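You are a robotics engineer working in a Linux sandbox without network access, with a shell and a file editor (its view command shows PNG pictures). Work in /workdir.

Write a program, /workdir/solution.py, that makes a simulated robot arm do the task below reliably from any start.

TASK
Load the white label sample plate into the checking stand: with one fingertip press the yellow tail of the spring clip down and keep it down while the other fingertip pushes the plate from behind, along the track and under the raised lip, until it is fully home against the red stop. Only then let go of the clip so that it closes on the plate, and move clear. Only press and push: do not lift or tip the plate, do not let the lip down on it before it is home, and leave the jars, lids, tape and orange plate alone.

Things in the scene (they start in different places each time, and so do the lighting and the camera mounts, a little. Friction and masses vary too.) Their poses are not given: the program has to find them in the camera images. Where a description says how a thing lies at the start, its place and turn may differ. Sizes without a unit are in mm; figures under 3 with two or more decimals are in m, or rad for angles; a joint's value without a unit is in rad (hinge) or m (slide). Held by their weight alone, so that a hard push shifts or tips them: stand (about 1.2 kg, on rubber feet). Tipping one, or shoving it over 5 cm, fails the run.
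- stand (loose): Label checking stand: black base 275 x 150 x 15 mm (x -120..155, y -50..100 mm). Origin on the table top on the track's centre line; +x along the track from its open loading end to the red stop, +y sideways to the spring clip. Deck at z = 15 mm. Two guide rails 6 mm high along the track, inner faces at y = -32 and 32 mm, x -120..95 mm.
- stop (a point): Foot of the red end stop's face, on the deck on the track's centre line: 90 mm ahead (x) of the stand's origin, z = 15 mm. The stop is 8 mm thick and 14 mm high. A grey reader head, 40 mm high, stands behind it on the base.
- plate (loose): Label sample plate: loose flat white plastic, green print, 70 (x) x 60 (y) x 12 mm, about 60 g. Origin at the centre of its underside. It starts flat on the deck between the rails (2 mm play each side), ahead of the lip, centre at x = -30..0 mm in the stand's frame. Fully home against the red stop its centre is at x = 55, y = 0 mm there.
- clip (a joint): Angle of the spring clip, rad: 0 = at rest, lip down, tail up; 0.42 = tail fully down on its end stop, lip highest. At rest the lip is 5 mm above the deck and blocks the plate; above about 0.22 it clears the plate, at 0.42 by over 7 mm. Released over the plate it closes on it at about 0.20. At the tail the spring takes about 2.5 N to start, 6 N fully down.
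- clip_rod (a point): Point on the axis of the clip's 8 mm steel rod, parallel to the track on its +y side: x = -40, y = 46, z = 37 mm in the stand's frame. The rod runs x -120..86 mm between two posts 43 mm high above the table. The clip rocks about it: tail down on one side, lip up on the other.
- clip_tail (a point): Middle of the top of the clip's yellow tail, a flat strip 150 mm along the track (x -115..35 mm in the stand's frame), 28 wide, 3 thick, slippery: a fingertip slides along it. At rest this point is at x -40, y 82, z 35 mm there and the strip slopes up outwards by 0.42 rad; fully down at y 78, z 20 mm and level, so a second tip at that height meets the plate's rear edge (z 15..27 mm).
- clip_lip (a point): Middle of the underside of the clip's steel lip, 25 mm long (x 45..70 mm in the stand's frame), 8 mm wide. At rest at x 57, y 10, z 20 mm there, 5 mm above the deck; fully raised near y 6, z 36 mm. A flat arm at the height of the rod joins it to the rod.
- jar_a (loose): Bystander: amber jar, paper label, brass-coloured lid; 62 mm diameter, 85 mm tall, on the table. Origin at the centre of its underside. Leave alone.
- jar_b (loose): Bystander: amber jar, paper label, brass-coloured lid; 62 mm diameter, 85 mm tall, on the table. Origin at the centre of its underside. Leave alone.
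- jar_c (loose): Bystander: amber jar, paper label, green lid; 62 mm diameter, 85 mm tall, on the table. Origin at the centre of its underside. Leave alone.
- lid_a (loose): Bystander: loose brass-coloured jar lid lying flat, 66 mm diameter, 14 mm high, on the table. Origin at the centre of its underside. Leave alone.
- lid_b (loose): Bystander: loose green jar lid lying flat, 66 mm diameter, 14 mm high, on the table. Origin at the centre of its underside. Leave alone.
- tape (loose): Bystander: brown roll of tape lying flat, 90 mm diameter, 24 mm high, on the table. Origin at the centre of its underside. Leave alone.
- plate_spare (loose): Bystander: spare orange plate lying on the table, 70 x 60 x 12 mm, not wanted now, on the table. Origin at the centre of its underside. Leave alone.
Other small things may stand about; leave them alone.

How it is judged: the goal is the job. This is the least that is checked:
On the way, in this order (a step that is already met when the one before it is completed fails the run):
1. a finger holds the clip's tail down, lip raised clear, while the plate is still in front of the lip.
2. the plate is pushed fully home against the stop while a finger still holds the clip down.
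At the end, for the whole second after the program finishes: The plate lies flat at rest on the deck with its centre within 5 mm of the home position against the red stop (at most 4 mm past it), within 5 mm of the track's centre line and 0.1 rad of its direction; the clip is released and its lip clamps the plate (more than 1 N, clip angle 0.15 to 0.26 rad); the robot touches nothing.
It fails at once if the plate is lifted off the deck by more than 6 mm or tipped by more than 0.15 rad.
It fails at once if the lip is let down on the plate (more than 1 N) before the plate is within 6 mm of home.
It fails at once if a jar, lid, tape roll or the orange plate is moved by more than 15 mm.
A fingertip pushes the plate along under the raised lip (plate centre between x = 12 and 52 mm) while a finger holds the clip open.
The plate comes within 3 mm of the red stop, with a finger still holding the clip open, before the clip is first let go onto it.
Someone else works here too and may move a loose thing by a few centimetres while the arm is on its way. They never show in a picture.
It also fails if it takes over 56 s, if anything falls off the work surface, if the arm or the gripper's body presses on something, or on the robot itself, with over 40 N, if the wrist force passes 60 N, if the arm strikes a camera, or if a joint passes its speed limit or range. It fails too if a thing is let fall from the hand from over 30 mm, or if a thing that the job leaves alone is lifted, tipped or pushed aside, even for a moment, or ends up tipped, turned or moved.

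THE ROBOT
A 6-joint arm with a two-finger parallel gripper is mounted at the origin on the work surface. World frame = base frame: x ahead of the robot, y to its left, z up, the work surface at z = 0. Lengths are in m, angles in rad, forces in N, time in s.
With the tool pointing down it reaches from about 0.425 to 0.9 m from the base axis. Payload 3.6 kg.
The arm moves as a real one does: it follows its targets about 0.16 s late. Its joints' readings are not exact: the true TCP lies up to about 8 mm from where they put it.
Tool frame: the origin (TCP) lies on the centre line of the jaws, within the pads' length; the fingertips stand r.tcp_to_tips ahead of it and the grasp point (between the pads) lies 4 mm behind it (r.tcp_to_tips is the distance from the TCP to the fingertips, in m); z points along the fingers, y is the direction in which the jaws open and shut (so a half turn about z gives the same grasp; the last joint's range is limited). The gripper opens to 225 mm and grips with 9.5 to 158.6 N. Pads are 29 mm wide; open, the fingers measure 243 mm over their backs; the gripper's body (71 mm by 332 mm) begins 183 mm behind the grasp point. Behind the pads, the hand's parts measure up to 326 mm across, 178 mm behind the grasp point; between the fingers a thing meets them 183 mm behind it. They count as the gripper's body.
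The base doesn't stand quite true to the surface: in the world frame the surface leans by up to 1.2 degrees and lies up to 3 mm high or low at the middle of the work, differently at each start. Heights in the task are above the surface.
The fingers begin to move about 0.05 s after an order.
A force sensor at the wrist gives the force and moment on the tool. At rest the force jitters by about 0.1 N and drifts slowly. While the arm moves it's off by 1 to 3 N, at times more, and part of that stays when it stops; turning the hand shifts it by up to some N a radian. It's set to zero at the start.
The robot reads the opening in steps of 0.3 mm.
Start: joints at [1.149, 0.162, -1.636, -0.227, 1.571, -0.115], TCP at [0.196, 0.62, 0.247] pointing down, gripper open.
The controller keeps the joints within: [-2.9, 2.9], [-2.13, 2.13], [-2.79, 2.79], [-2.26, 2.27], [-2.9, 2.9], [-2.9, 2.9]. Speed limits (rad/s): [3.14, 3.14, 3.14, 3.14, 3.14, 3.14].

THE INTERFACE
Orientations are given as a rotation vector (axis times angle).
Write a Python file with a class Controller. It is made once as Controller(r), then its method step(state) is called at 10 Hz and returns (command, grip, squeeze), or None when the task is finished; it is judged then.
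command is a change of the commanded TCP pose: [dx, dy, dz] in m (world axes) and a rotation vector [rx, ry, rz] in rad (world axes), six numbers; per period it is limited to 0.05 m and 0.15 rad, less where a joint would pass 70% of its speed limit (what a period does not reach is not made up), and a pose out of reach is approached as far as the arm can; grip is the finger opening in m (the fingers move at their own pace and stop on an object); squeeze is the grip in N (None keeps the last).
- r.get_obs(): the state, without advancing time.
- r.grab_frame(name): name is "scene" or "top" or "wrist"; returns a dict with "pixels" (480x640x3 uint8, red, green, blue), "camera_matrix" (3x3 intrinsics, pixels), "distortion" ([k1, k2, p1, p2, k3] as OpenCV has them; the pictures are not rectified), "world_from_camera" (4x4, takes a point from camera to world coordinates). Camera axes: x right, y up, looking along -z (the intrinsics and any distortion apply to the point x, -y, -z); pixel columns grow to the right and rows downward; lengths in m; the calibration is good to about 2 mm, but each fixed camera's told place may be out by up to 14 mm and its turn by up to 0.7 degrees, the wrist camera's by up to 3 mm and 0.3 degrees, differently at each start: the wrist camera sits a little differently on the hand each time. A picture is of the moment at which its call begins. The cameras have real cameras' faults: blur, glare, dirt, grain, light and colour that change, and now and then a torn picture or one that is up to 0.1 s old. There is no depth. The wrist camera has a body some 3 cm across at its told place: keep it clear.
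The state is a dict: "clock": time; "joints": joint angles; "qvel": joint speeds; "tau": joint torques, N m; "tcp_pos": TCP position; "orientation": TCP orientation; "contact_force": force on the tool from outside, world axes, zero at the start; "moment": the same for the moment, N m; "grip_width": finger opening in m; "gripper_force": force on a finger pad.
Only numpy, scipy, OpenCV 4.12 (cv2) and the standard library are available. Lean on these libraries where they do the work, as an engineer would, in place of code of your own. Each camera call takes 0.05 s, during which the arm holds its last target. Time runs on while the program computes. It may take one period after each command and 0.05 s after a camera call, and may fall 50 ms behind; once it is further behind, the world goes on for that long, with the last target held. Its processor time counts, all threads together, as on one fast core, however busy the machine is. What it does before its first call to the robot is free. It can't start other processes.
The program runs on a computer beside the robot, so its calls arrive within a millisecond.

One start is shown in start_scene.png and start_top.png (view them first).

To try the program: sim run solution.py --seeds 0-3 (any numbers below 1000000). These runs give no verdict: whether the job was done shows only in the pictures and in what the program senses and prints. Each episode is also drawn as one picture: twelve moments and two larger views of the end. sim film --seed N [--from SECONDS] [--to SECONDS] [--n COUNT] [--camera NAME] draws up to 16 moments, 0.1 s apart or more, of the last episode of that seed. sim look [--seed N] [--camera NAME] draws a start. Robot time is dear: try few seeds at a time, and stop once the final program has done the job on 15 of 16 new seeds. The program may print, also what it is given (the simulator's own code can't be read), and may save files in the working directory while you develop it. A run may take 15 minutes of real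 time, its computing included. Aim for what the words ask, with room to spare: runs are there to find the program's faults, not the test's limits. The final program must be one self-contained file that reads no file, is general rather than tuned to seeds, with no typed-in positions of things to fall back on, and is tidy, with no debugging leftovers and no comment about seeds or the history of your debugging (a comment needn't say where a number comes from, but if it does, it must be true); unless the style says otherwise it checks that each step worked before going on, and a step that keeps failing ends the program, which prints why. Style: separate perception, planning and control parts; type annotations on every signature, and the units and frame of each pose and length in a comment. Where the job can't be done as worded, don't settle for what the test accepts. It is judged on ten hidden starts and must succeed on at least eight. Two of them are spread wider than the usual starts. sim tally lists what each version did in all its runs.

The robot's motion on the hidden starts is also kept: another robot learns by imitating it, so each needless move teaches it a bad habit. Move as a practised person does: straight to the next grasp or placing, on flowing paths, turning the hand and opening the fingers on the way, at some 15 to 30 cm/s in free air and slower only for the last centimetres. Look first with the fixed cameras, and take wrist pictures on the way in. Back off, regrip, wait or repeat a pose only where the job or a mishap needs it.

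View /workdir/start_scene.png

View /workdir/start_top.png

```bash
cd /workdir; ls -la; sim --help; nproc; python3 -V
```

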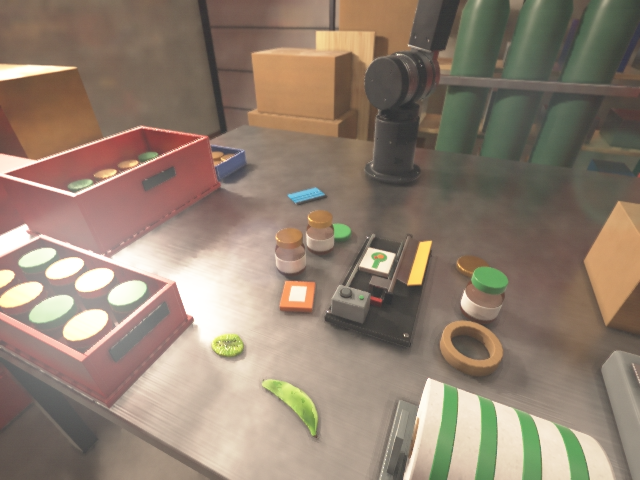

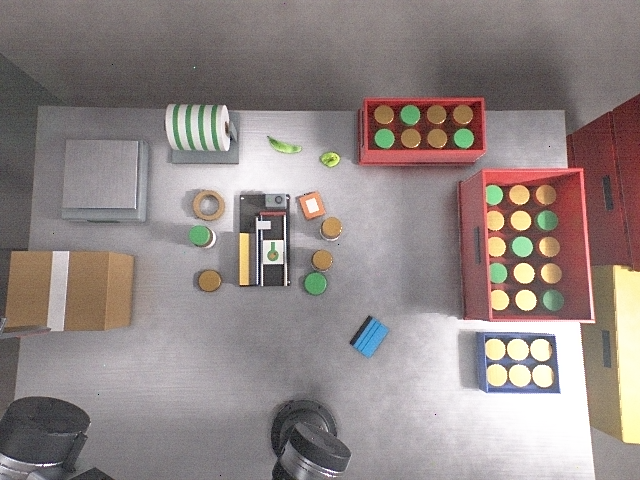

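```text
total 900
drwxr-xr-x  3 agent agent   4096 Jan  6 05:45 .
drwxr-xr-x 23 root  root    4096 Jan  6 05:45 ..
drwxr-xr-x  2 agent agent   4096 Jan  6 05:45 pics
-rw-r--r--  1 agent agent 379721 Jan  1  1970 start_scene.png
-rw-r--r--  1 agent agent 527537 Jan  1  1970 start_top.png
usage: sim [-h] {run,look,film,tally} ...

positional arguments:
  {run,look,film,tally}

options:
  -h, --help            show this help message and exit
4
Python 3.13.15
```

```bash
cd /workdir; for c in run look film tally; do sim $c --help; done; ls pics; python3 -c "import scipy,numpy,cv2;print(scipy.__version__,numpy.__version__,cv2.__version__)"; pip list 2>/dev/null
```

```bash
cd /workdir; sim look --seed 0 --camera wrist; sim look --seed 1 --camera top;sim look --seed 2 --camera top; ls pics
```

```text
usage: sim run [-h] [--seeds SEEDS] [--film] program

positional arguments:
  program

options:
  -h, --help     show this help message and exit
  --seeds SEEDS
  --film
usage: sim look [-h] [--seed SEED] [--camera CAMERA]

options:
  -h, --help       show this help message and exit
  --seed SEED
  --camera CAMERA
usage: sim film [-h] [--seed SEED] [--from START] [--to STOP] [--n N]
                [--camera CAMERA]

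options:
  -h, --help       show this help message and exit
  --seed SEED
  --from START
  --to STOP
  --n N
  --camera CAMERA
usage: sim tally [-h] [program]

positional arguments:
  program

options:
  -h, --help  show this help message and exit
1.16.1 2.3.5 4.12.0
```

```text
picture: /workdir/pics/look_1.png
picture: /workdir/pics/look_2.png
picture: /workdir/pics/look_3.png
look_1.png
look_2.png
look_3.png
```

View /workdir/pics/look_1.png

View /workdir/pics/look_2.png

View /workdir/pics/look_3.png

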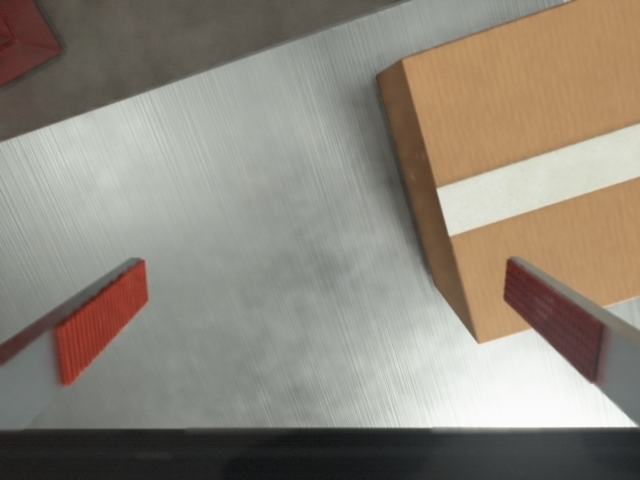

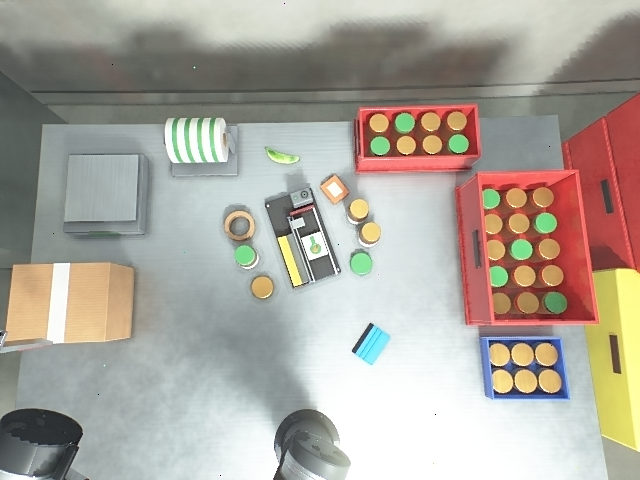

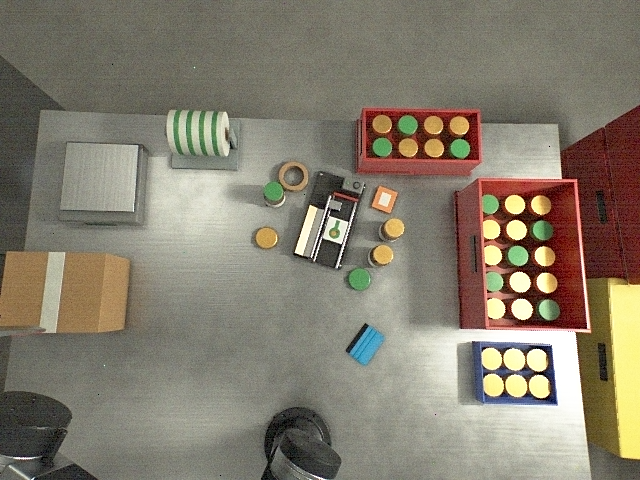

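```bash
cd /workdir; mkdir -p dev data; cat > dev/probe0.py <<'E'
import numpy as np, pickle, time
np.set_printoptions(precision=4,suppress=True)
class Controller:
    def __init__(s,r):
        s.r=r; print(r.tcp_to_tips,[a for a in dir(r) if a[0]!='_']); print(r.get_obs())
        d={n:r.grab_frame(n) for n in('top','scene','wrist')}
        for n,f in d.items(): print(n,{k:v for k,v in f.items() if k!='pixels'})
        d['obs']=r.get_obs()
        pickle.dump(d,open('/workdir/data/p0_%d.pkl'%time.time_ns(),'wb'))
    def step(s,st): return None
E
sim run dev/probe0.py --seeds 0; ls data pics
```

```text
seed 0: ran (1.45 s)
  peaks (forces smoothed over 0.04 s; joint_speed as a share of its limit): {'wrist_N': 0.28, 'joint_speed': 0.0}
  printed:
    0.008 ['Unreachable', 'get_obs', 'grab_frame', 'tcp_to_tips']
    {'clock': 0.0, 'joints': array([ 1.1487,  0.1618, -1.6363, -0.2264,  1.5708, -0.1153]), 'qvel': array([ 0.001 , -0.0003, -0.002 , -0.0004, -0.0015, -0.0001]), 'tau': array([ -0.1243, -51.4873,  45.8903, -11.1025,  -0.0667,   0.0236]), 'tcp_pos': array([0.1962, 0.6194, 0.246 ]), 'orientation': array([ 2.5344,  1.8557, -0.0012]), 'contact_force': array([0., 0., 0.]), 'moment': array([-0.0001, -0.001 ,  0.0006]), 'gripper_force': 0.0, 'grip_width': 0.22479600000000002}
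    top {'camera_matrix': array([[404.4,   0. , 310.3],
           [  0. , 404.4, 243.7],
           [  0. ,   0. ,   1. ]]), 'distortion': array([0.0579, 0.    , 0.    , 0.    , 0.    ]), 'world_from_camera': array([[-0.013 ,  0.9887, -0.1493,  0.3847],
           [-0.9999, -0.0143, -0.0078, -0.0367],
           [-0.0099,  0.1492,  0.9888,  1.1886],
           [ 0.    ,  0.    ,  0.    ,  1.    ]])}
    scene {'camera_matrix': array([[330.2667,   0.    , 319.5   ],
           [  0.    , 330.2667, 239.5   ],
           [  0.    ,   0.    ,   1.    ]]), 'distortion': array([-0.0033,  0.0014,  0.    ,  0.    ,  0.    ]), 'world_from_camera': array([[-0.4066, -0.5577,  0.7236,  1.0568],
           [ 0.9133, -0.269 ,  0.3058,  0.206 ],
           [ 0.0241,  0.7852,  0.6188,  0.5003],
           [ 0.    ,  0.    ,  0.    ,  1.    ]])}
    wrist {'camera_matrix': array([[487.5533,   0.    , 318.1933],
           [  0.    , 487.5533, 235.6067],
           [  0.    ,   0.    ,   1.    ]]), 'distortion': array([0., 0., 0., 0., 0.]), 'world_from_camera': array([[ 0.9536,  0.2925,  0.0715,  0.2203],
           [-0.3011,  0.9273,  0.2222,  0.7115],
           [-0.0013, -0.2335,  0.9724,  0.5326],
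           [ 0.    ,  0.    ,  0.    ,  1.    ]])}
1 run
data:
p0_1799214391326617683.pkl

pics:
look_1.png
look_2.png
look_3.png
```

```bash
cd /workdir; cat > dev/z.py <<'E'
import pickle,glob,cv2,numpy as np
d=pickle.load(open(sorted(glob.glob('data/p0*'))[0],'rb'))
a=cv2.resize(d['top']['pixels'][170:310,190:350],None,fx=5,fy=5,interpolation=cv2.INTER_CUBIC)
b=cv2.resize(d['scene']['pixels'][215:355,300:460],None,fx=5,fy=5,interpolation=cv2.INTER_CUBIC)
cv2.imwrite('pics/z.png',np.hstack([a,b])[...,::-1])
def ray(f,p):
    u=cv2.undistortPoints(np.array([[p]],float),f['camera_matrix'],f['distortion'])[0,0]
    T=f['world_from_camera'];v=T[:3,:3]@[u[0],-u[1],-1];return T[:3,3],v/np.linalg.norm(v)
def tri(rs):
    A=sum(np.eye(3)-np.outer(v,v) for o,v in rs);b=sum((np.eye(3)-np.outer(v,v))@o for o,v in rs);return np.linalg.solve(A,b)
print(tri([ray(d['top'],(11,251)),ray(d['wrist'],(402,59))]))
print(tri([ray(d['top'],(107,251)),ray(d['scene'],(618,201))]))
for p in [(107,251),(105,330),(11,251),(3,330)]:
  o,v=ray(d['top'],p); print([ (o+v*(z-o[2])/v[2]).round(3) for z in (.1,.15)])
E
python3 dev/z.py; for s in 3 4 5 6 7 8 9 10 11 12 13 14; do sim look --seed $s --camera top >/dev/null; done; python3 -c "
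import cv2,numpy as np
I=[cv2.imread(f'pics/look_{i}.png')[90:370,120:500] for i in range(4,16)]
cv2.imwrite('pics/m.png',np.vstack([np.hstack(I[i:i+4]) for i in (0,4,8)]))"
```

View /workdir/pics/z.png

View /workdir/pics/m.png

```text
[0.42239397 0.74585967 0.09614268]
[0.51429583 0.43565061 0.26336393]
[array([0.537, 0.519, 0.1  ]), array([0.53 , 0.494, 0.15 ])]
[array([0.329, 0.51 , 0.1  ]), array([0.332, 0.485, 0.15 ])]
[array([0.541, 0.767, 0.1  ]), array([0.534, 0.73 , 0.15 ])]
[array([0.336, 0.765, 0.1  ]), array([0.338, 0.728, 0.15 ])]
```

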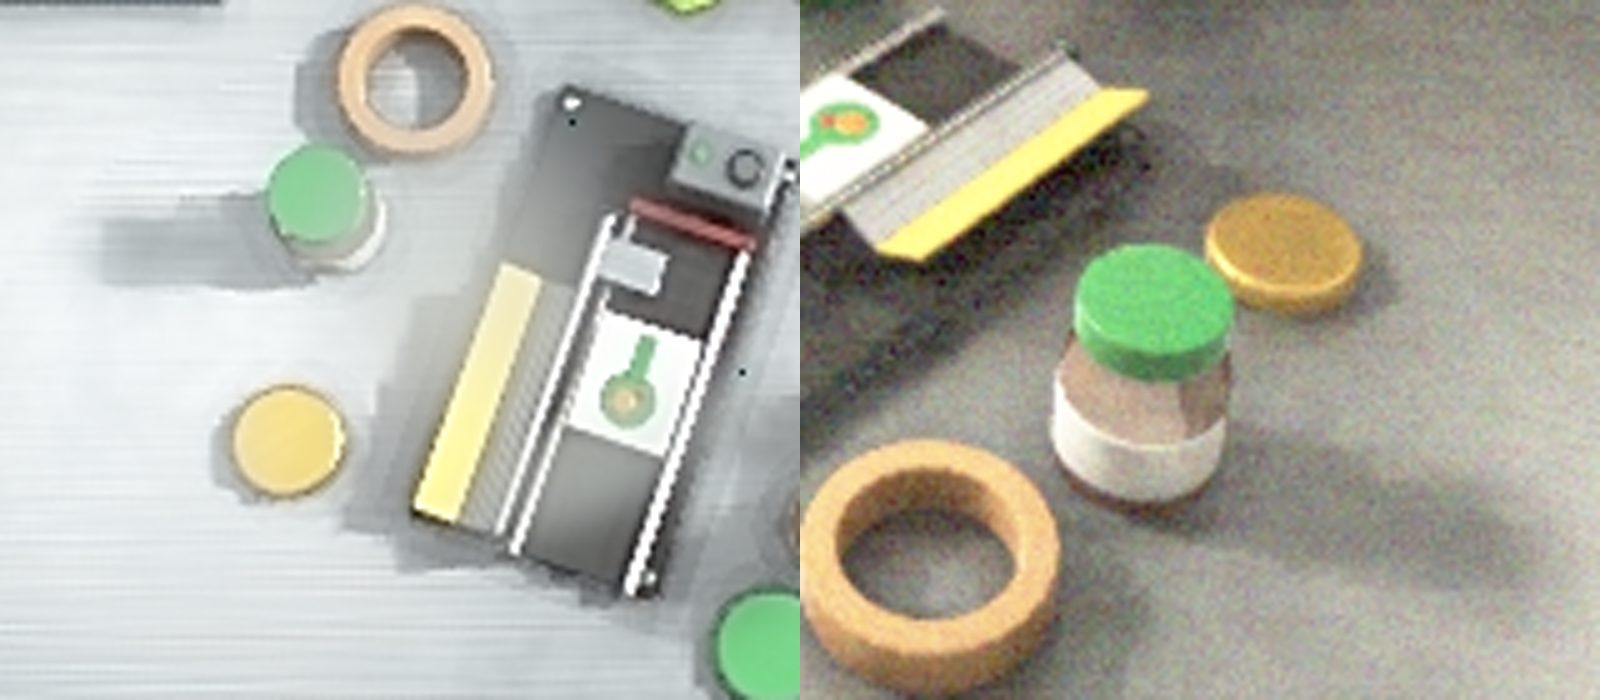

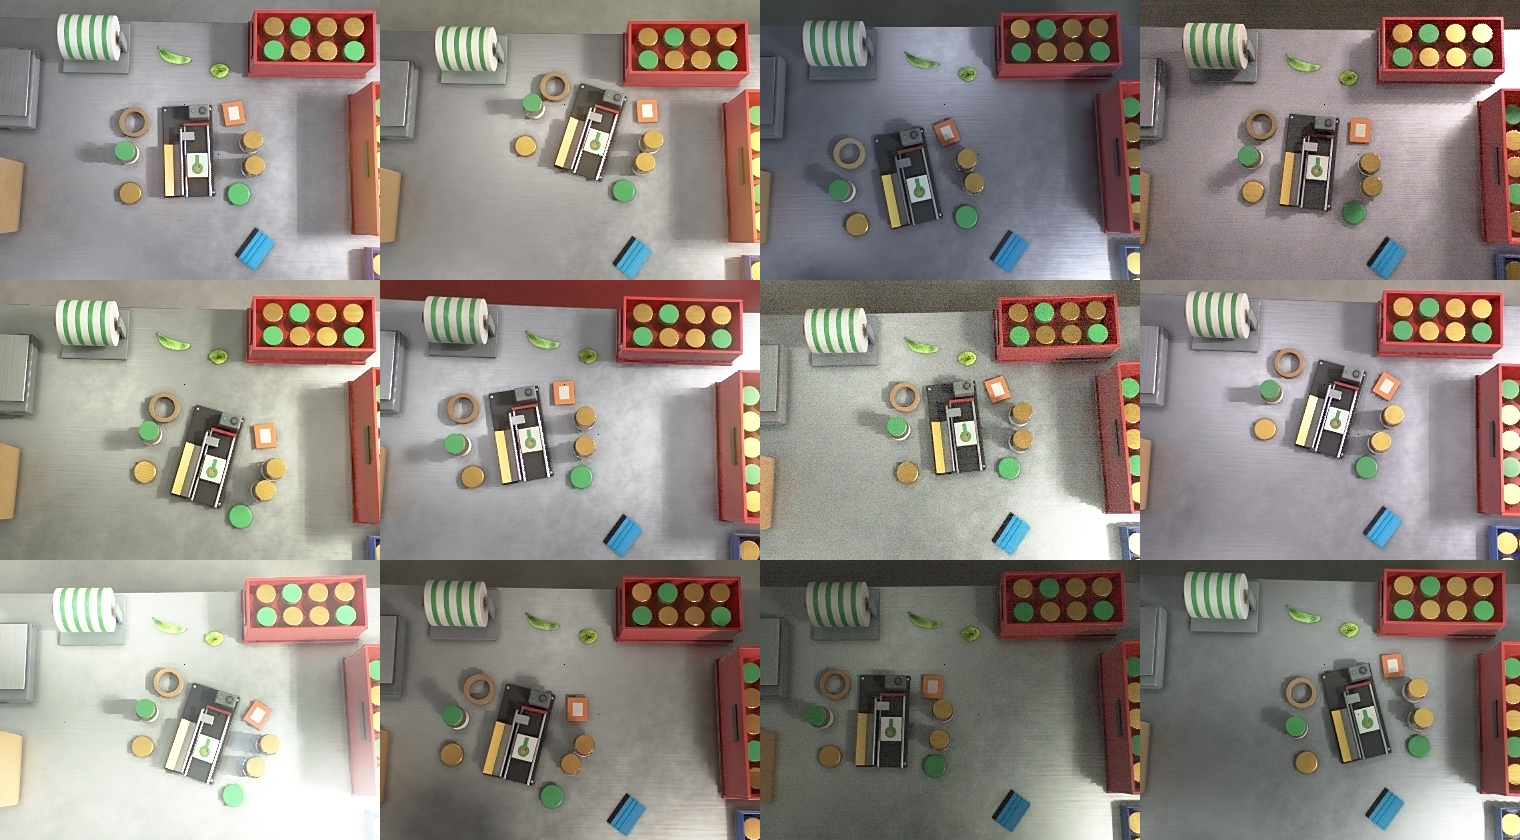

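```bash
cd /workdir; cat > dev/coarse.py <<'E'
import numpy as np, cv2
from scipy.spatial.transform import Rotation as Rot
def project(f,P):
    T=f['world_from_camera'];c=(P-T[:3,3])@T[:3,:3]*[1,-1,-1]
    x=c[:,:2]/c[:,2:];r2=(x*x).sum(1,keepdims=True);k=f['distortion'];K=f['camera_matrix']
    x=x*(1+k[0]*r2+k[1]*r2**2);return x*[K[0,0],K[1,1]]+K[:2,2]
PATCH=[((-120,155,-50,100),(50,50,50)),((-115,35,50,70),(130,130,130)),((-115,35,69,95),(230,195,90)),((-120,95,-37,-32),(180,180,180)),((-120,95,32,37),(160,160,160)),((-120,86,42,50),(170,170,170)),
((-50,20,-30,30),(215,225,215)),((45,70,6,46),(170,170,170)),((90,98,-32,32),(170,60,60)),((110,150,-35,35),(120,125,125))]
def feat(im):
    im=im.astype(np.float32);r,g,b=cv2.split(im)
    return cv2.merge([(r+g+b)/3,(r-b)*.7,(r-g)*.7])
def template(yaw,res):
    n=int(.2/res)*2+1;S=4
    im=np.full((n*S,n*S,3),140,np.uint8);m=np.zeros((n*S,n*S),np.uint8)
    R=np.array([[np.cos(yaw),-np.sin(yaw)],[np.sin(yaw),np.cos(yaw)]])
    def poly(b): 
        p=np.array([[b[0],b[2]],[b[1],b[2]],[b[1],b[3]],[b[0],b[3]]])*1e-3@R.T/res*S+(n*S-1)/2
        return p.round().astype(np.int32)
    for b,c in PATCH: cv2.fillConvexPoly(im,poly(b),c)
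    cv2.fillConvexPoly(m,poly((-132,167,-62,112)),1)
    im=feat(cv2.resize(im,(n,n),interpolation=cv2.INTER_AREA));m=cv2.resize(m,(n,n),interpolation=cv2.INTER_NEAREST).astype(np.float32)
    return im,m
RES=.005
TEMPL=[(y,*template(y,RES)) for y in np.radians(np.arange(-90,91,4))]
def coarse(f):
    xs=np.arange(.15,1.05,RES);ys=np.arange(-.55,.55,RES);X,Y=np.meshgrid(xs,ys)
    uv=project(f,np.c_[X.ravel(),Y.ravel(),np.full(X.size,.025)]).reshape(*X.shape,2).astype(np.float32)
    o=feat(cv2.remap(cv2.GaussianBlur(f['pixels'],(0,0),.8),uv,None,cv2.INTER_LINEAR,borderMode=cv2.BORDER_REPLICATE))
    best=[]
    for y,t,m in TEMPL:
        s=np.nan_to_num(cv2.matchTemplate(o,t,cv2.TM_CCOEFF_NORMED,mask=m),posinf=0,neginf=0)
        _,v,_,l=cv2.minMaxLoc(s);h=t.shape[0]//2
        best.append((v,xs[l[0]+h],ys[l[1]+h],y))
    best.sort(reverse=True)
    return best
if __name__=='__main__':
    import pickle,glob,time
    f=pickle.load(open(sorted(glob.glob('data/p0*'))[0],'rb'))['top']
    for i in range(2,16):
        f['pixels']=cv2.imread(f'pics/look_{i}.png')[...,::-1].copy();t=time.time();b=coarse(f)
        print(np.round(b[0],3),max(x[0] for x in b if abs(x[3]-b[0][3])>.4),time.time()-t)
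E
python3 dev/coarse.py
```

```text
[ 0.804  0.57  -0.035  0.314] 0.35200896859169006 0.7518553733825684
[ 0.744  0.615 -0.105 -0.314] 0.37367066740989685 0.7542486190795898
[ 0.704  0.55  -0.045  0.035] 0.38072505593299866 0.7352914810180664
[ 0.753  0.605 -0.105 -0.314] 0.3750382661819458 0.892902135848999
[0.794 0.48  0.07  0.175] 0.4105614125728607 1.0568046569824219
[ 0.7    0.525  0.01  -0.105] 0.423127681016922 0.7844007015228271
[ 0.793  0.475 -0.095 -0.314] 0.3594575524330139 0.8182556629180908
[0.722 0.55  0.09  0.175] 0.38040366768836975 0.7905001640319824
[ 0.793  0.57  -0.07   0.105] 0.3603958487510681 0.97823166847229
[ 0.755  0.615 -0.05  -0.314] 0.4071548283100128 1.1235146522521973
[ 0.672  0.48  -0.08  -0.314] 0.37683233618736267 1.0372648239135742
[ 0.822  0.48   0.105 -0.244] 0.41362491250038147 1.0827243328094482
[ 0.791  0.53   0.145 -0.035] 0.34095659852027893 0.8714818954467773
[ 0.765  0.555 -0.13   0.244] 0.3805461823940277 0.8122966289520264
```

```bash
cd /workdir; (sed '/^if __name__/,$d' dev/coarse.py; cat <<'E'
import pickle,time
class Controller:
    def __init__(s,r):
        s.r=r;s.log=[];s.fix={n:r.grab_frame(n) for n in('top','scene')};v,x,y,a=coarse(s.fix['top'])[0];print(v,x,y,a)
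        o=r.get_obs();s.p=o['tcp_pos'].copy();s.R=Rot.from_rotvec(o['orientation'])
        Rz=Rot.from_euler('z',a);g=np.array([x,y,0])+Rz.apply([-.075,.039,0])
        s.Rg=Rz*Rot.from_euler('x',np.pi);s.R0=s.R;s.p0=s.p.copy();s.g=g;s.k=0;s.est=(x,y,a)
    def step(s,st):
        s.k+=1;f=s.r.grab_frame('wrist');s.log.append((st,f,s.p.copy()))
        sm=lambda u:(lambda u:u*u*(3-2*u))(np.clip(u,0,1))
        u=sm(s.k/30);p=s.p0+(s.g-s.p0)*u;p[2]=s.p0[2]+(.085-s.p0[2])*sm((s.k-18)/22)
        R=Rot.from_rotvec((s.Rg*s.R0.inv()).as_rotvec()*u)*s.R0
        c=np.r_[p-s.p,(R*s.R.inv()).as_rotvec()];s.p=p;s.R=R
        if s.k>48:
            pickle.dump((s.fix,s.est,s.log),open('/workdir/data/p1_%d.pkl'%time.time_ns(),'wb'));return None
        return c,.069,None
E
) > dev/probe1.py; sim run dev/probe1.py --seeds 0-2
cat > dev/v1.py <<'E'
import pickle,glob,cv2,numpy as np
from scipy.spatial.transform import Rotation as Rot
np.set_printoptions(precision=4,suppress=True,linewidth=200)
rows=[]
for n,fn in enumerate(sorted(glob.glob('data/p1*'))):
    fix,est,log=pickle.load(open(fn,'rb'))
    rows.append(np.hstack([log[i][1]['pixels'] for i in (25,32,47)]))
    for st,f,p in log[::(1 if n==0 else 12)]:
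        T=np.eye(4);T[:3,:3]=Rot.from_rotvec(st['orientation']).as_matrix();T[:3,3]=st['tcp_pos'];E=np.linalg.inv(T)@f['world_from_camera']
        print(round(st['clock'],3),p,st['tcp_pos']-p,st['contact_force'].round(1),round(st['grip_width'],4),E[:3,3],Rot.from_matrix(E[:3,:3]).as_rotvec())
cv2.imwrite('pics/z.png',np.vstack(rows)[...,::-1])
E
python3 dev/v1.py
```

View /workdir/pics/z.png

```text
seed 0: ran (9.08 s, 0.43 s of it while the program computed)
  peaks (forces smoothed over 0.04 s; joint_speed as a share of its limit): {'wrist_N': 3.85, 'joint_speed': 0.18}
  printed:
    0.683220624923706 0.5600000000000004 -0.0499999999999996 -0.3839724354387525
seed 1: ran (9.35 s, 0.7 s of it while the program computed)
  peaks (forces smoothed over 0.04 s; joint_speed as a share of its limit): {'wrist_N': 3.85, 'joint_speed': 0.18}
  printed:
    0.800872266292572 0.5550000000000004 -0.009999999999999565 0.3141592653589793
seed 2: ran (9.32 s, 0.68 s of it while the program computed)
  peaks (forces smoothed over 0.04 s; joint_speed as a share of its limit): {'wrist_N': 4.28, 'joint_speed': 0.2}
  printed:
    0.6932068467140198 0.6250000000000004 -0.10499999999999965 -0.3141592653589793
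seed 0 drawn, picture: /workdir/pics/film_4_0.png
seed 1 drawn, picture: /workdir/pics/film_4_1.png
seed 2 drawn, picture: /workdir/pics/film_4_2.png
3 run
0.533 [0.1962 0.6194 0.246 ] [0. 0. 0.] [-0.1  0.2  0.3] 0.2248 [ 0.0948 -0.0048 -0.2866] [2.0985 2.0963 0.2484]
0.683 [0.1972 0.6174 0.246 ] [-0.001  0.002  0.   ] [-0.2 -0.1  0.4] 0.2219 [ 0.0948 -0.0048 -0.2866] [2.0985 2.0963 0.2484]
0.833 [0.2001 0.6117 0.246 ] [-0.0035  0.0075  0.0003] [-0.7  2.7  0.8] 0.2036 [ 0.0948 -0.0048 -0.2866] [2.0985 2.0963 0.2484]
0.983 [0.2048 0.6025 0.246 ] [-0.0055  0.0109  0.0005] [-1.1  1.5  0.1] 0.1836 [ 0.0948 -0.0048 -0.2867] [2.0986 2.0963 0.2484]
1.133 [0.2112 0.59   0.246 ] [-0.0071  0.0141  0.0005] [-0.8  2.1  0.3] 0.1633 [ 0.0948 -0.0048 -0.2866] [2.0985 2.0963 0.2484]
1.283 [0.2191 0.5746 0.246 ] [-0.0086  0.0173  0.0006] [-1.6  2.   0.5] 0.143 [ 0.0948 -0.0048 -0.2866] [2.0985 2.0963 0.2484]
1.433 [0.2283 0.5565 0.246 ] [-0.01    0.0204  0.0007] [-1.1  1.7  0.2] 0.1227 [ 0.0948 -0.0048 -0.2866] [2.0985 2.0963 0.2484]
1.583 [0.2388 0.536  0.246 ] [-0.0114  0.0232  0.0007] [-1.3  2.8  0.6] 0.1024 [ 0.0948 -0.0048 -0.2866] [2.0985 2.0963 0.2484]
1.733 [0.2504 0.5133 0.246 ] [-0.0127  0.0257  0.0007] [-1.   2.9  0.2] 0.0824 [ 0.0948 -0.0048 -0.2866] [2.0985 2.0963 0.2484]
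1.883 [0.2629 0.4887 0.246 ] [-0.0137  0.028   0.0007] [-0.8  2.3 -0. ] 0.0698 [ 0.0948 -0.0048 -0.2866] [2.0985 2.0963 0.2484]
2.033 [0.2763 0.4625 0.246 ] [-0.0143  0.0304  0.0011] [-0.5  2.8  0.3] 0.0689 [ 0.0948 -0.0048 -0.2866] [2.0986 2.0963 0.2484]
2.183 [0.2903 0.435  0.246 ] [-0.0143  0.0332  0.002 ] [-1.9  2.7 -0.1] 0.0689 [ 0.0948 -0.0048 -0.2866] [2.0986 2.0963 0.2484]
2.333 [0.3049 0.4064 0.246 ] [-0.0144  0.035   0.0025] [-0.8  3.6  0.3] 0.0689 [ 0.0948 -0.0048 -0.2866] [2.0985 2.0963 0.2484]
2.483 [0.3199 0.377  0.246 ] [-0.0148  0.0359  0.0025] [-1.5  2.4  0. ] 0.0689 [ 0.0948 -0.0048 -0.2867] [2.0986 2.0963 0.2484]
2.633 [0.3352 0.3471 0.246 ] [-0.0151  0.0365  0.0025] [-1.1  2.4  0.3] 0.0689 [ 0.0948 -0.0048 -0.2866] [2.0986 2.0963 0.2484]
2.783 [0.3506 0.3168 0.246 ] [-0.0152  0.0368  0.0024] [-0.   2.5 -0.9] 0.0689 [ 0.0948 -0.0048 -0.2867] [2.0985 2.0963 0.2484]
2.933 [0.366  0.2866 0.246 ] [-0.0151  0.0367  0.0024] [-0.8  2.7  0.3] 0.0689 [ 0.0948 -0.0048 -0.2866] [2.0986 2.0962 0.2484]
3.083 [0.3813 0.2567 0.246 ] [-0.015   0.0364  0.0024] [-0.4  3.   0.7] 0.0689 [ 0.0948 -0.0048 -0.2866] [2.0985 2.0963 0.2484]
3.233 [0.3963 0.2273 0.246 ] [-0.0146  0.0357  0.0024] [-0.4  1.5 -0.3] 0.0689 [ 0.0948 -0.0048 -0.2866] [2.0985 2.0963 0.2484]
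3.383 [0.4109 0.1987 0.2451] [-0.0142  0.0347  0.0032] [-0.9  1.7 -0.1] 0.0689 [ 0.0948 -0.0048 -0.2866] [2.0985 2.0963 0.2484]
3.533 [0.425  0.1712 0.2423] [-0.0143  0.0331  0.0047] [ 0.7  1.9 -0.5] 0.0689 [ 0.0948 -0.0048 -0.2866] [2.0986 2.0963 0.2484]
3.683 [0.4383 0.145  0.2379] [-0.0159  0.031   0.007 ] [-0.5  1.1 -0.1] 0.0689 [ 0.0948 -0.0048 -0.2866] [2.0985 2.0963 0.2484]
3.833 [0.4509 0.1204 0.232 ] [-0.0147  0.0293  0.0103] [-0.1  0.9  1.3] 0.0689 [ 0.0948 -0.0048 -0.2866] [2.0985 2.0963 0.2484]
3.983 [0.4625 0.0977 0.2249] [-0.0137  0.0271  0.012 ] [-0.8  1.   1.3] 0.0689 [ 0.0948 -0.0048 -0.2866] [2.0985 2.0963 0.2484]
4.133 [0.4729 0.0772 0.2166] [-0.0124  0.0247  0.0133] [-0.  -0.9  0.9] 0.0689 [ 0.0948 -0.0048 -0.2866] [2.0985 2.0963 0.2484]
4.283 [0.4822 0.0591 0.2075] [-0.0109  0.0219  0.014 ] [-0.2  0.3  1.2] 0.0689 [ 0.0948 -0.0048 -0.2866] [2.0985 2.0963 0.2484]
4.433 [0.4901 0.0437 0.1976] [-0.0092  0.0189  0.0134] [-0.3  0.2  0.9] 0.0689 [ 0.0948 -0.0048 -0.2866] [2.0985 2.0963 0.2484]
4.583 [0.4964 0.0312 0.1872] [-0.0075  0.0155  0.013 ] [ 0.4 -0.4  0.7] 0.0689 [ 0.0948 -0.0048 -0.2866] [2.0986 2.0963 0.2484]
4.733 [0.5011 0.022  0.1765] [-0.0057  0.0118  0.0129] [ 0.7 -1.   1.2] 0.0689 [ 0.0948 -0.0048 -0.2866] [2.0986 2.0963 0.2484]
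4.883 [0.5041 0.0162 0.1655] [-0.0037  0.0079  0.013 ] [ 0.7 -1.3  1.1] 0.0689 [ 0.0948 -0.0048 -0.2867] [2.0985 2.0963 0.2484]
5.033 [0.5051 0.0143 0.1546] [-0.0015  0.0036  0.0129] [ 0.9 -1.5  0.7] 0.0689 [ 0.0948 -0.0048 -0.2866] [2.0985 2.0963 0.2484]
5.183 [0.5051 0.0143 0.1438] [-0.0002  0.001   0.0128] [ 0.6 -1.8  0.6] 0.0689 [ 0.0948 -0.0048 -0.2867] [2.0986 2.0963 0.2484]
5.333 [0.5051 0.0143 0.1334] [0.0001 0.0005 0.0124] [ 0.5 -1.1  0.6] 0.0689 [ 0.0948 -0.0048 -0.2867] [2.0985 2.0963 0.2484]
5.483 [0.5051 0.0143 0.1235] [0.0001 0.0005 0.0118] [ 0.4 -1.2  0.8] 0.0689 [ 0.0948 -0.0048 -0.2867] [2.0986 2.0963 0.2484]
5.633 [0.5051 0.0143 0.1144] [0.0001 0.0005 0.011 ] [ 0.1 -0.8  0.7] 0.0689 [ 0.0948 -0.0048 -0.2866] [2.0985 2.0963 0.2484]
5.783 [0.5051 0.0143 0.1062] [0.0001 0.0005 0.01  ] [ 0.6 -1.4  0.8] 0.0689 [ 0.0948 -0.0048 -0.2867] [2.0986 2.0963 0.2484]
5.933 [0.5051 0.0143 0.099 ] [0.0001 0.0005 0.0088] [ 1.  -0.7  0.7] 0.0689 [ 0.0948 -0.0048 -0.2867] [2.0986 2.0963 0.2484]
6.083 [0.5051 0.0143 0.0932] [0.0001 0.0004 0.0075] [ 0.6 -0.7  0.2] 0.0689 [ 0.0948 -0.0048 -0.2866] [2.0985 2.0962 0.2484]
6.233 [0.5051 0.0143 0.0888] [0.0001 0.0002 0.0059] [ 0.4 -1.2  0.4] 0.0689 [ 0.0948 -0.0048 -0.2866] [2.0985 2.0963 0.2484]
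6.383 [0.5051 0.0143 0.086 ] [0.0001 0.0002 0.004 ] [ 0.7 -1.   0.2] 0.0689 [ 0.0948 -0.0048 -0.2866] [2.0985 2.0963 0.2484]
6.533 [0.5051 0.0143 0.085 ] [0.0001 0.0002 0.002 ] [ 0.5 -1.2  0.2] 0.0689 [ 0.0948 -0.0048 -0.2866] [2.0986 2.0963 0.2484]
6.683 [0.5051 0.0143 0.085 ] [0.0001 0.0002 0.0008] [ 0.9 -1.   0.1] 0.0689 [ 0.0948 -0.0048 -0.2866] [2.0985 2.0963 0.2484]
6.833 [0.5051 0.0143 0.085 ] [0.0002 0.0002 0.0006] [ 0.4 -0.8  0.4] 0.0689 [ 0.0948 -0.0048 -0.2866] [2.0985 2.0963 0.2484]
6.983 [0.5051 0.0143 0.085 ] [0.0002 0.0002 0.0006] [ 0.6 -0.8  0.3] 0.0689 [ 0.0948 -0.0048 -0.2866] [2.0986 2.0963 0.2484]
7.133 [0.5051 0.0143 0.085 ] [0.0001 0.0002 0.0005] [ 0.5 -0.9  0.2] 0.0689 [ 0.0948 -0.0048 -0.2866] [2.0986 2.0962 0.2484]
7.283 [0.5051 0.0143 0.085 ] [0.0001 0.0002 0.0005] [0.8 0.2 0.3] 0.0689 [ 0.0948 -0.0048 -0.2867] [2.0986 2.0963 0.2484]
7.433 [0.5051 0.0143 0.085 ] [ 0.0001 -0.0001  0.0005] [ 0.7 -1.   0.3] 0.0689 [ 0.0948 -0.0048 -0.2867] [2.0986 2.0963 0.2484]
7.583 [0.5051 0.0143 0.085 ] [ 0.0002 -0.0001  0.0005] [ 0.7 -1.   0.3] 0.0689 [ 0.0948 -0.0048 -0.2866] [2.0985 2.0963 0.2484]
7.733 [0.5051 0.0143 0.085 ] [ 0.0002 -0.0002  0.0005] [ 0.8 -0.9  0.4] 0.0689 [ 0.0948 -0.0048 -0.2866] [2.0985 2.0963 0.2484]
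0.775 [0.1962 0.6194 0.246 ] [0. 0. 0.] [-0.  -0.1  0.4] 0.2248 [ 0.0948 -0.0048 -0.2866] [2.0986 2.0962 0.2484]
2.575 [0.3263 0.3856 0.246 ] [-0.0173  0.0384  0.0027] [-1.9  2.9  1.1] 0.0689 [ 0.0948 -0.0048 -0.2867] [2.0986 2.0963 0.2484]
4.375 [0.5273 0.0243 0.2166] [-0.019   0.0273  0.0084] [-2.6  1.4  0.6] 0.0689 [ 0.0948 -0.0048 -0.2867] [2.0986 2.0962 0.2484]
6.175 [ 0.5657 -0.0447  0.099 ] [0.0001 0.0004 0.0089] [-0.4  0.1  0.8] 0.0689 [ 0.0948 -0.0048 -0.2867] [2.0985 2.0963 0.2484]
7.975 [ 0.5657 -0.0447  0.085 ] [ 0.0001 -0.0002  0.0006] [-0.3 -0.1  0.5] 0.0689 [ 0.0948 -0.0048 -0.2866] [2.0985 2.0962 0.2484]
0.8 [0.1962 0.6194 0.246 ] [0. 0. 0.] [0.  0.  0.3] 0.2248 [ 0.0948 -0.0048 -0.2867] [2.0986 2.0963 0.2484]
2.6 [0.2931 0.4028 0.246 ] [-0.0128  0.0352  0.0022] [-1.8  3.1  0.4] 0.0689 [ 0.0948 -0.0048 -0.2867] [2.0985 2.0963 0.2484]
4.4 [0.443  0.0679 0.2166] [-0.0115  0.0249  0.0128] [-1.5  1.6  1.8] 0.0689 [ 0.0948 -0.0048 -0.2866] [2.0986 2.0963 0.2484]
6.2 [0.4716 0.0039 0.099 ] [0.0001 0.0002 0.0089] [-0.9  0.4  0.7] 0.0689 [ 0.0948 -0.0048 -0.2866] [2.0985 2.0963 0.2484]
8.0 [0.4716 0.0039 0.085 ] [0.0002 0.0005 0.0005] [-0.5  0.1  0.5] 0.0689 [ 0.0948 -0.0048 -0.2866] [2.0985 2.0963 0.2484]
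```

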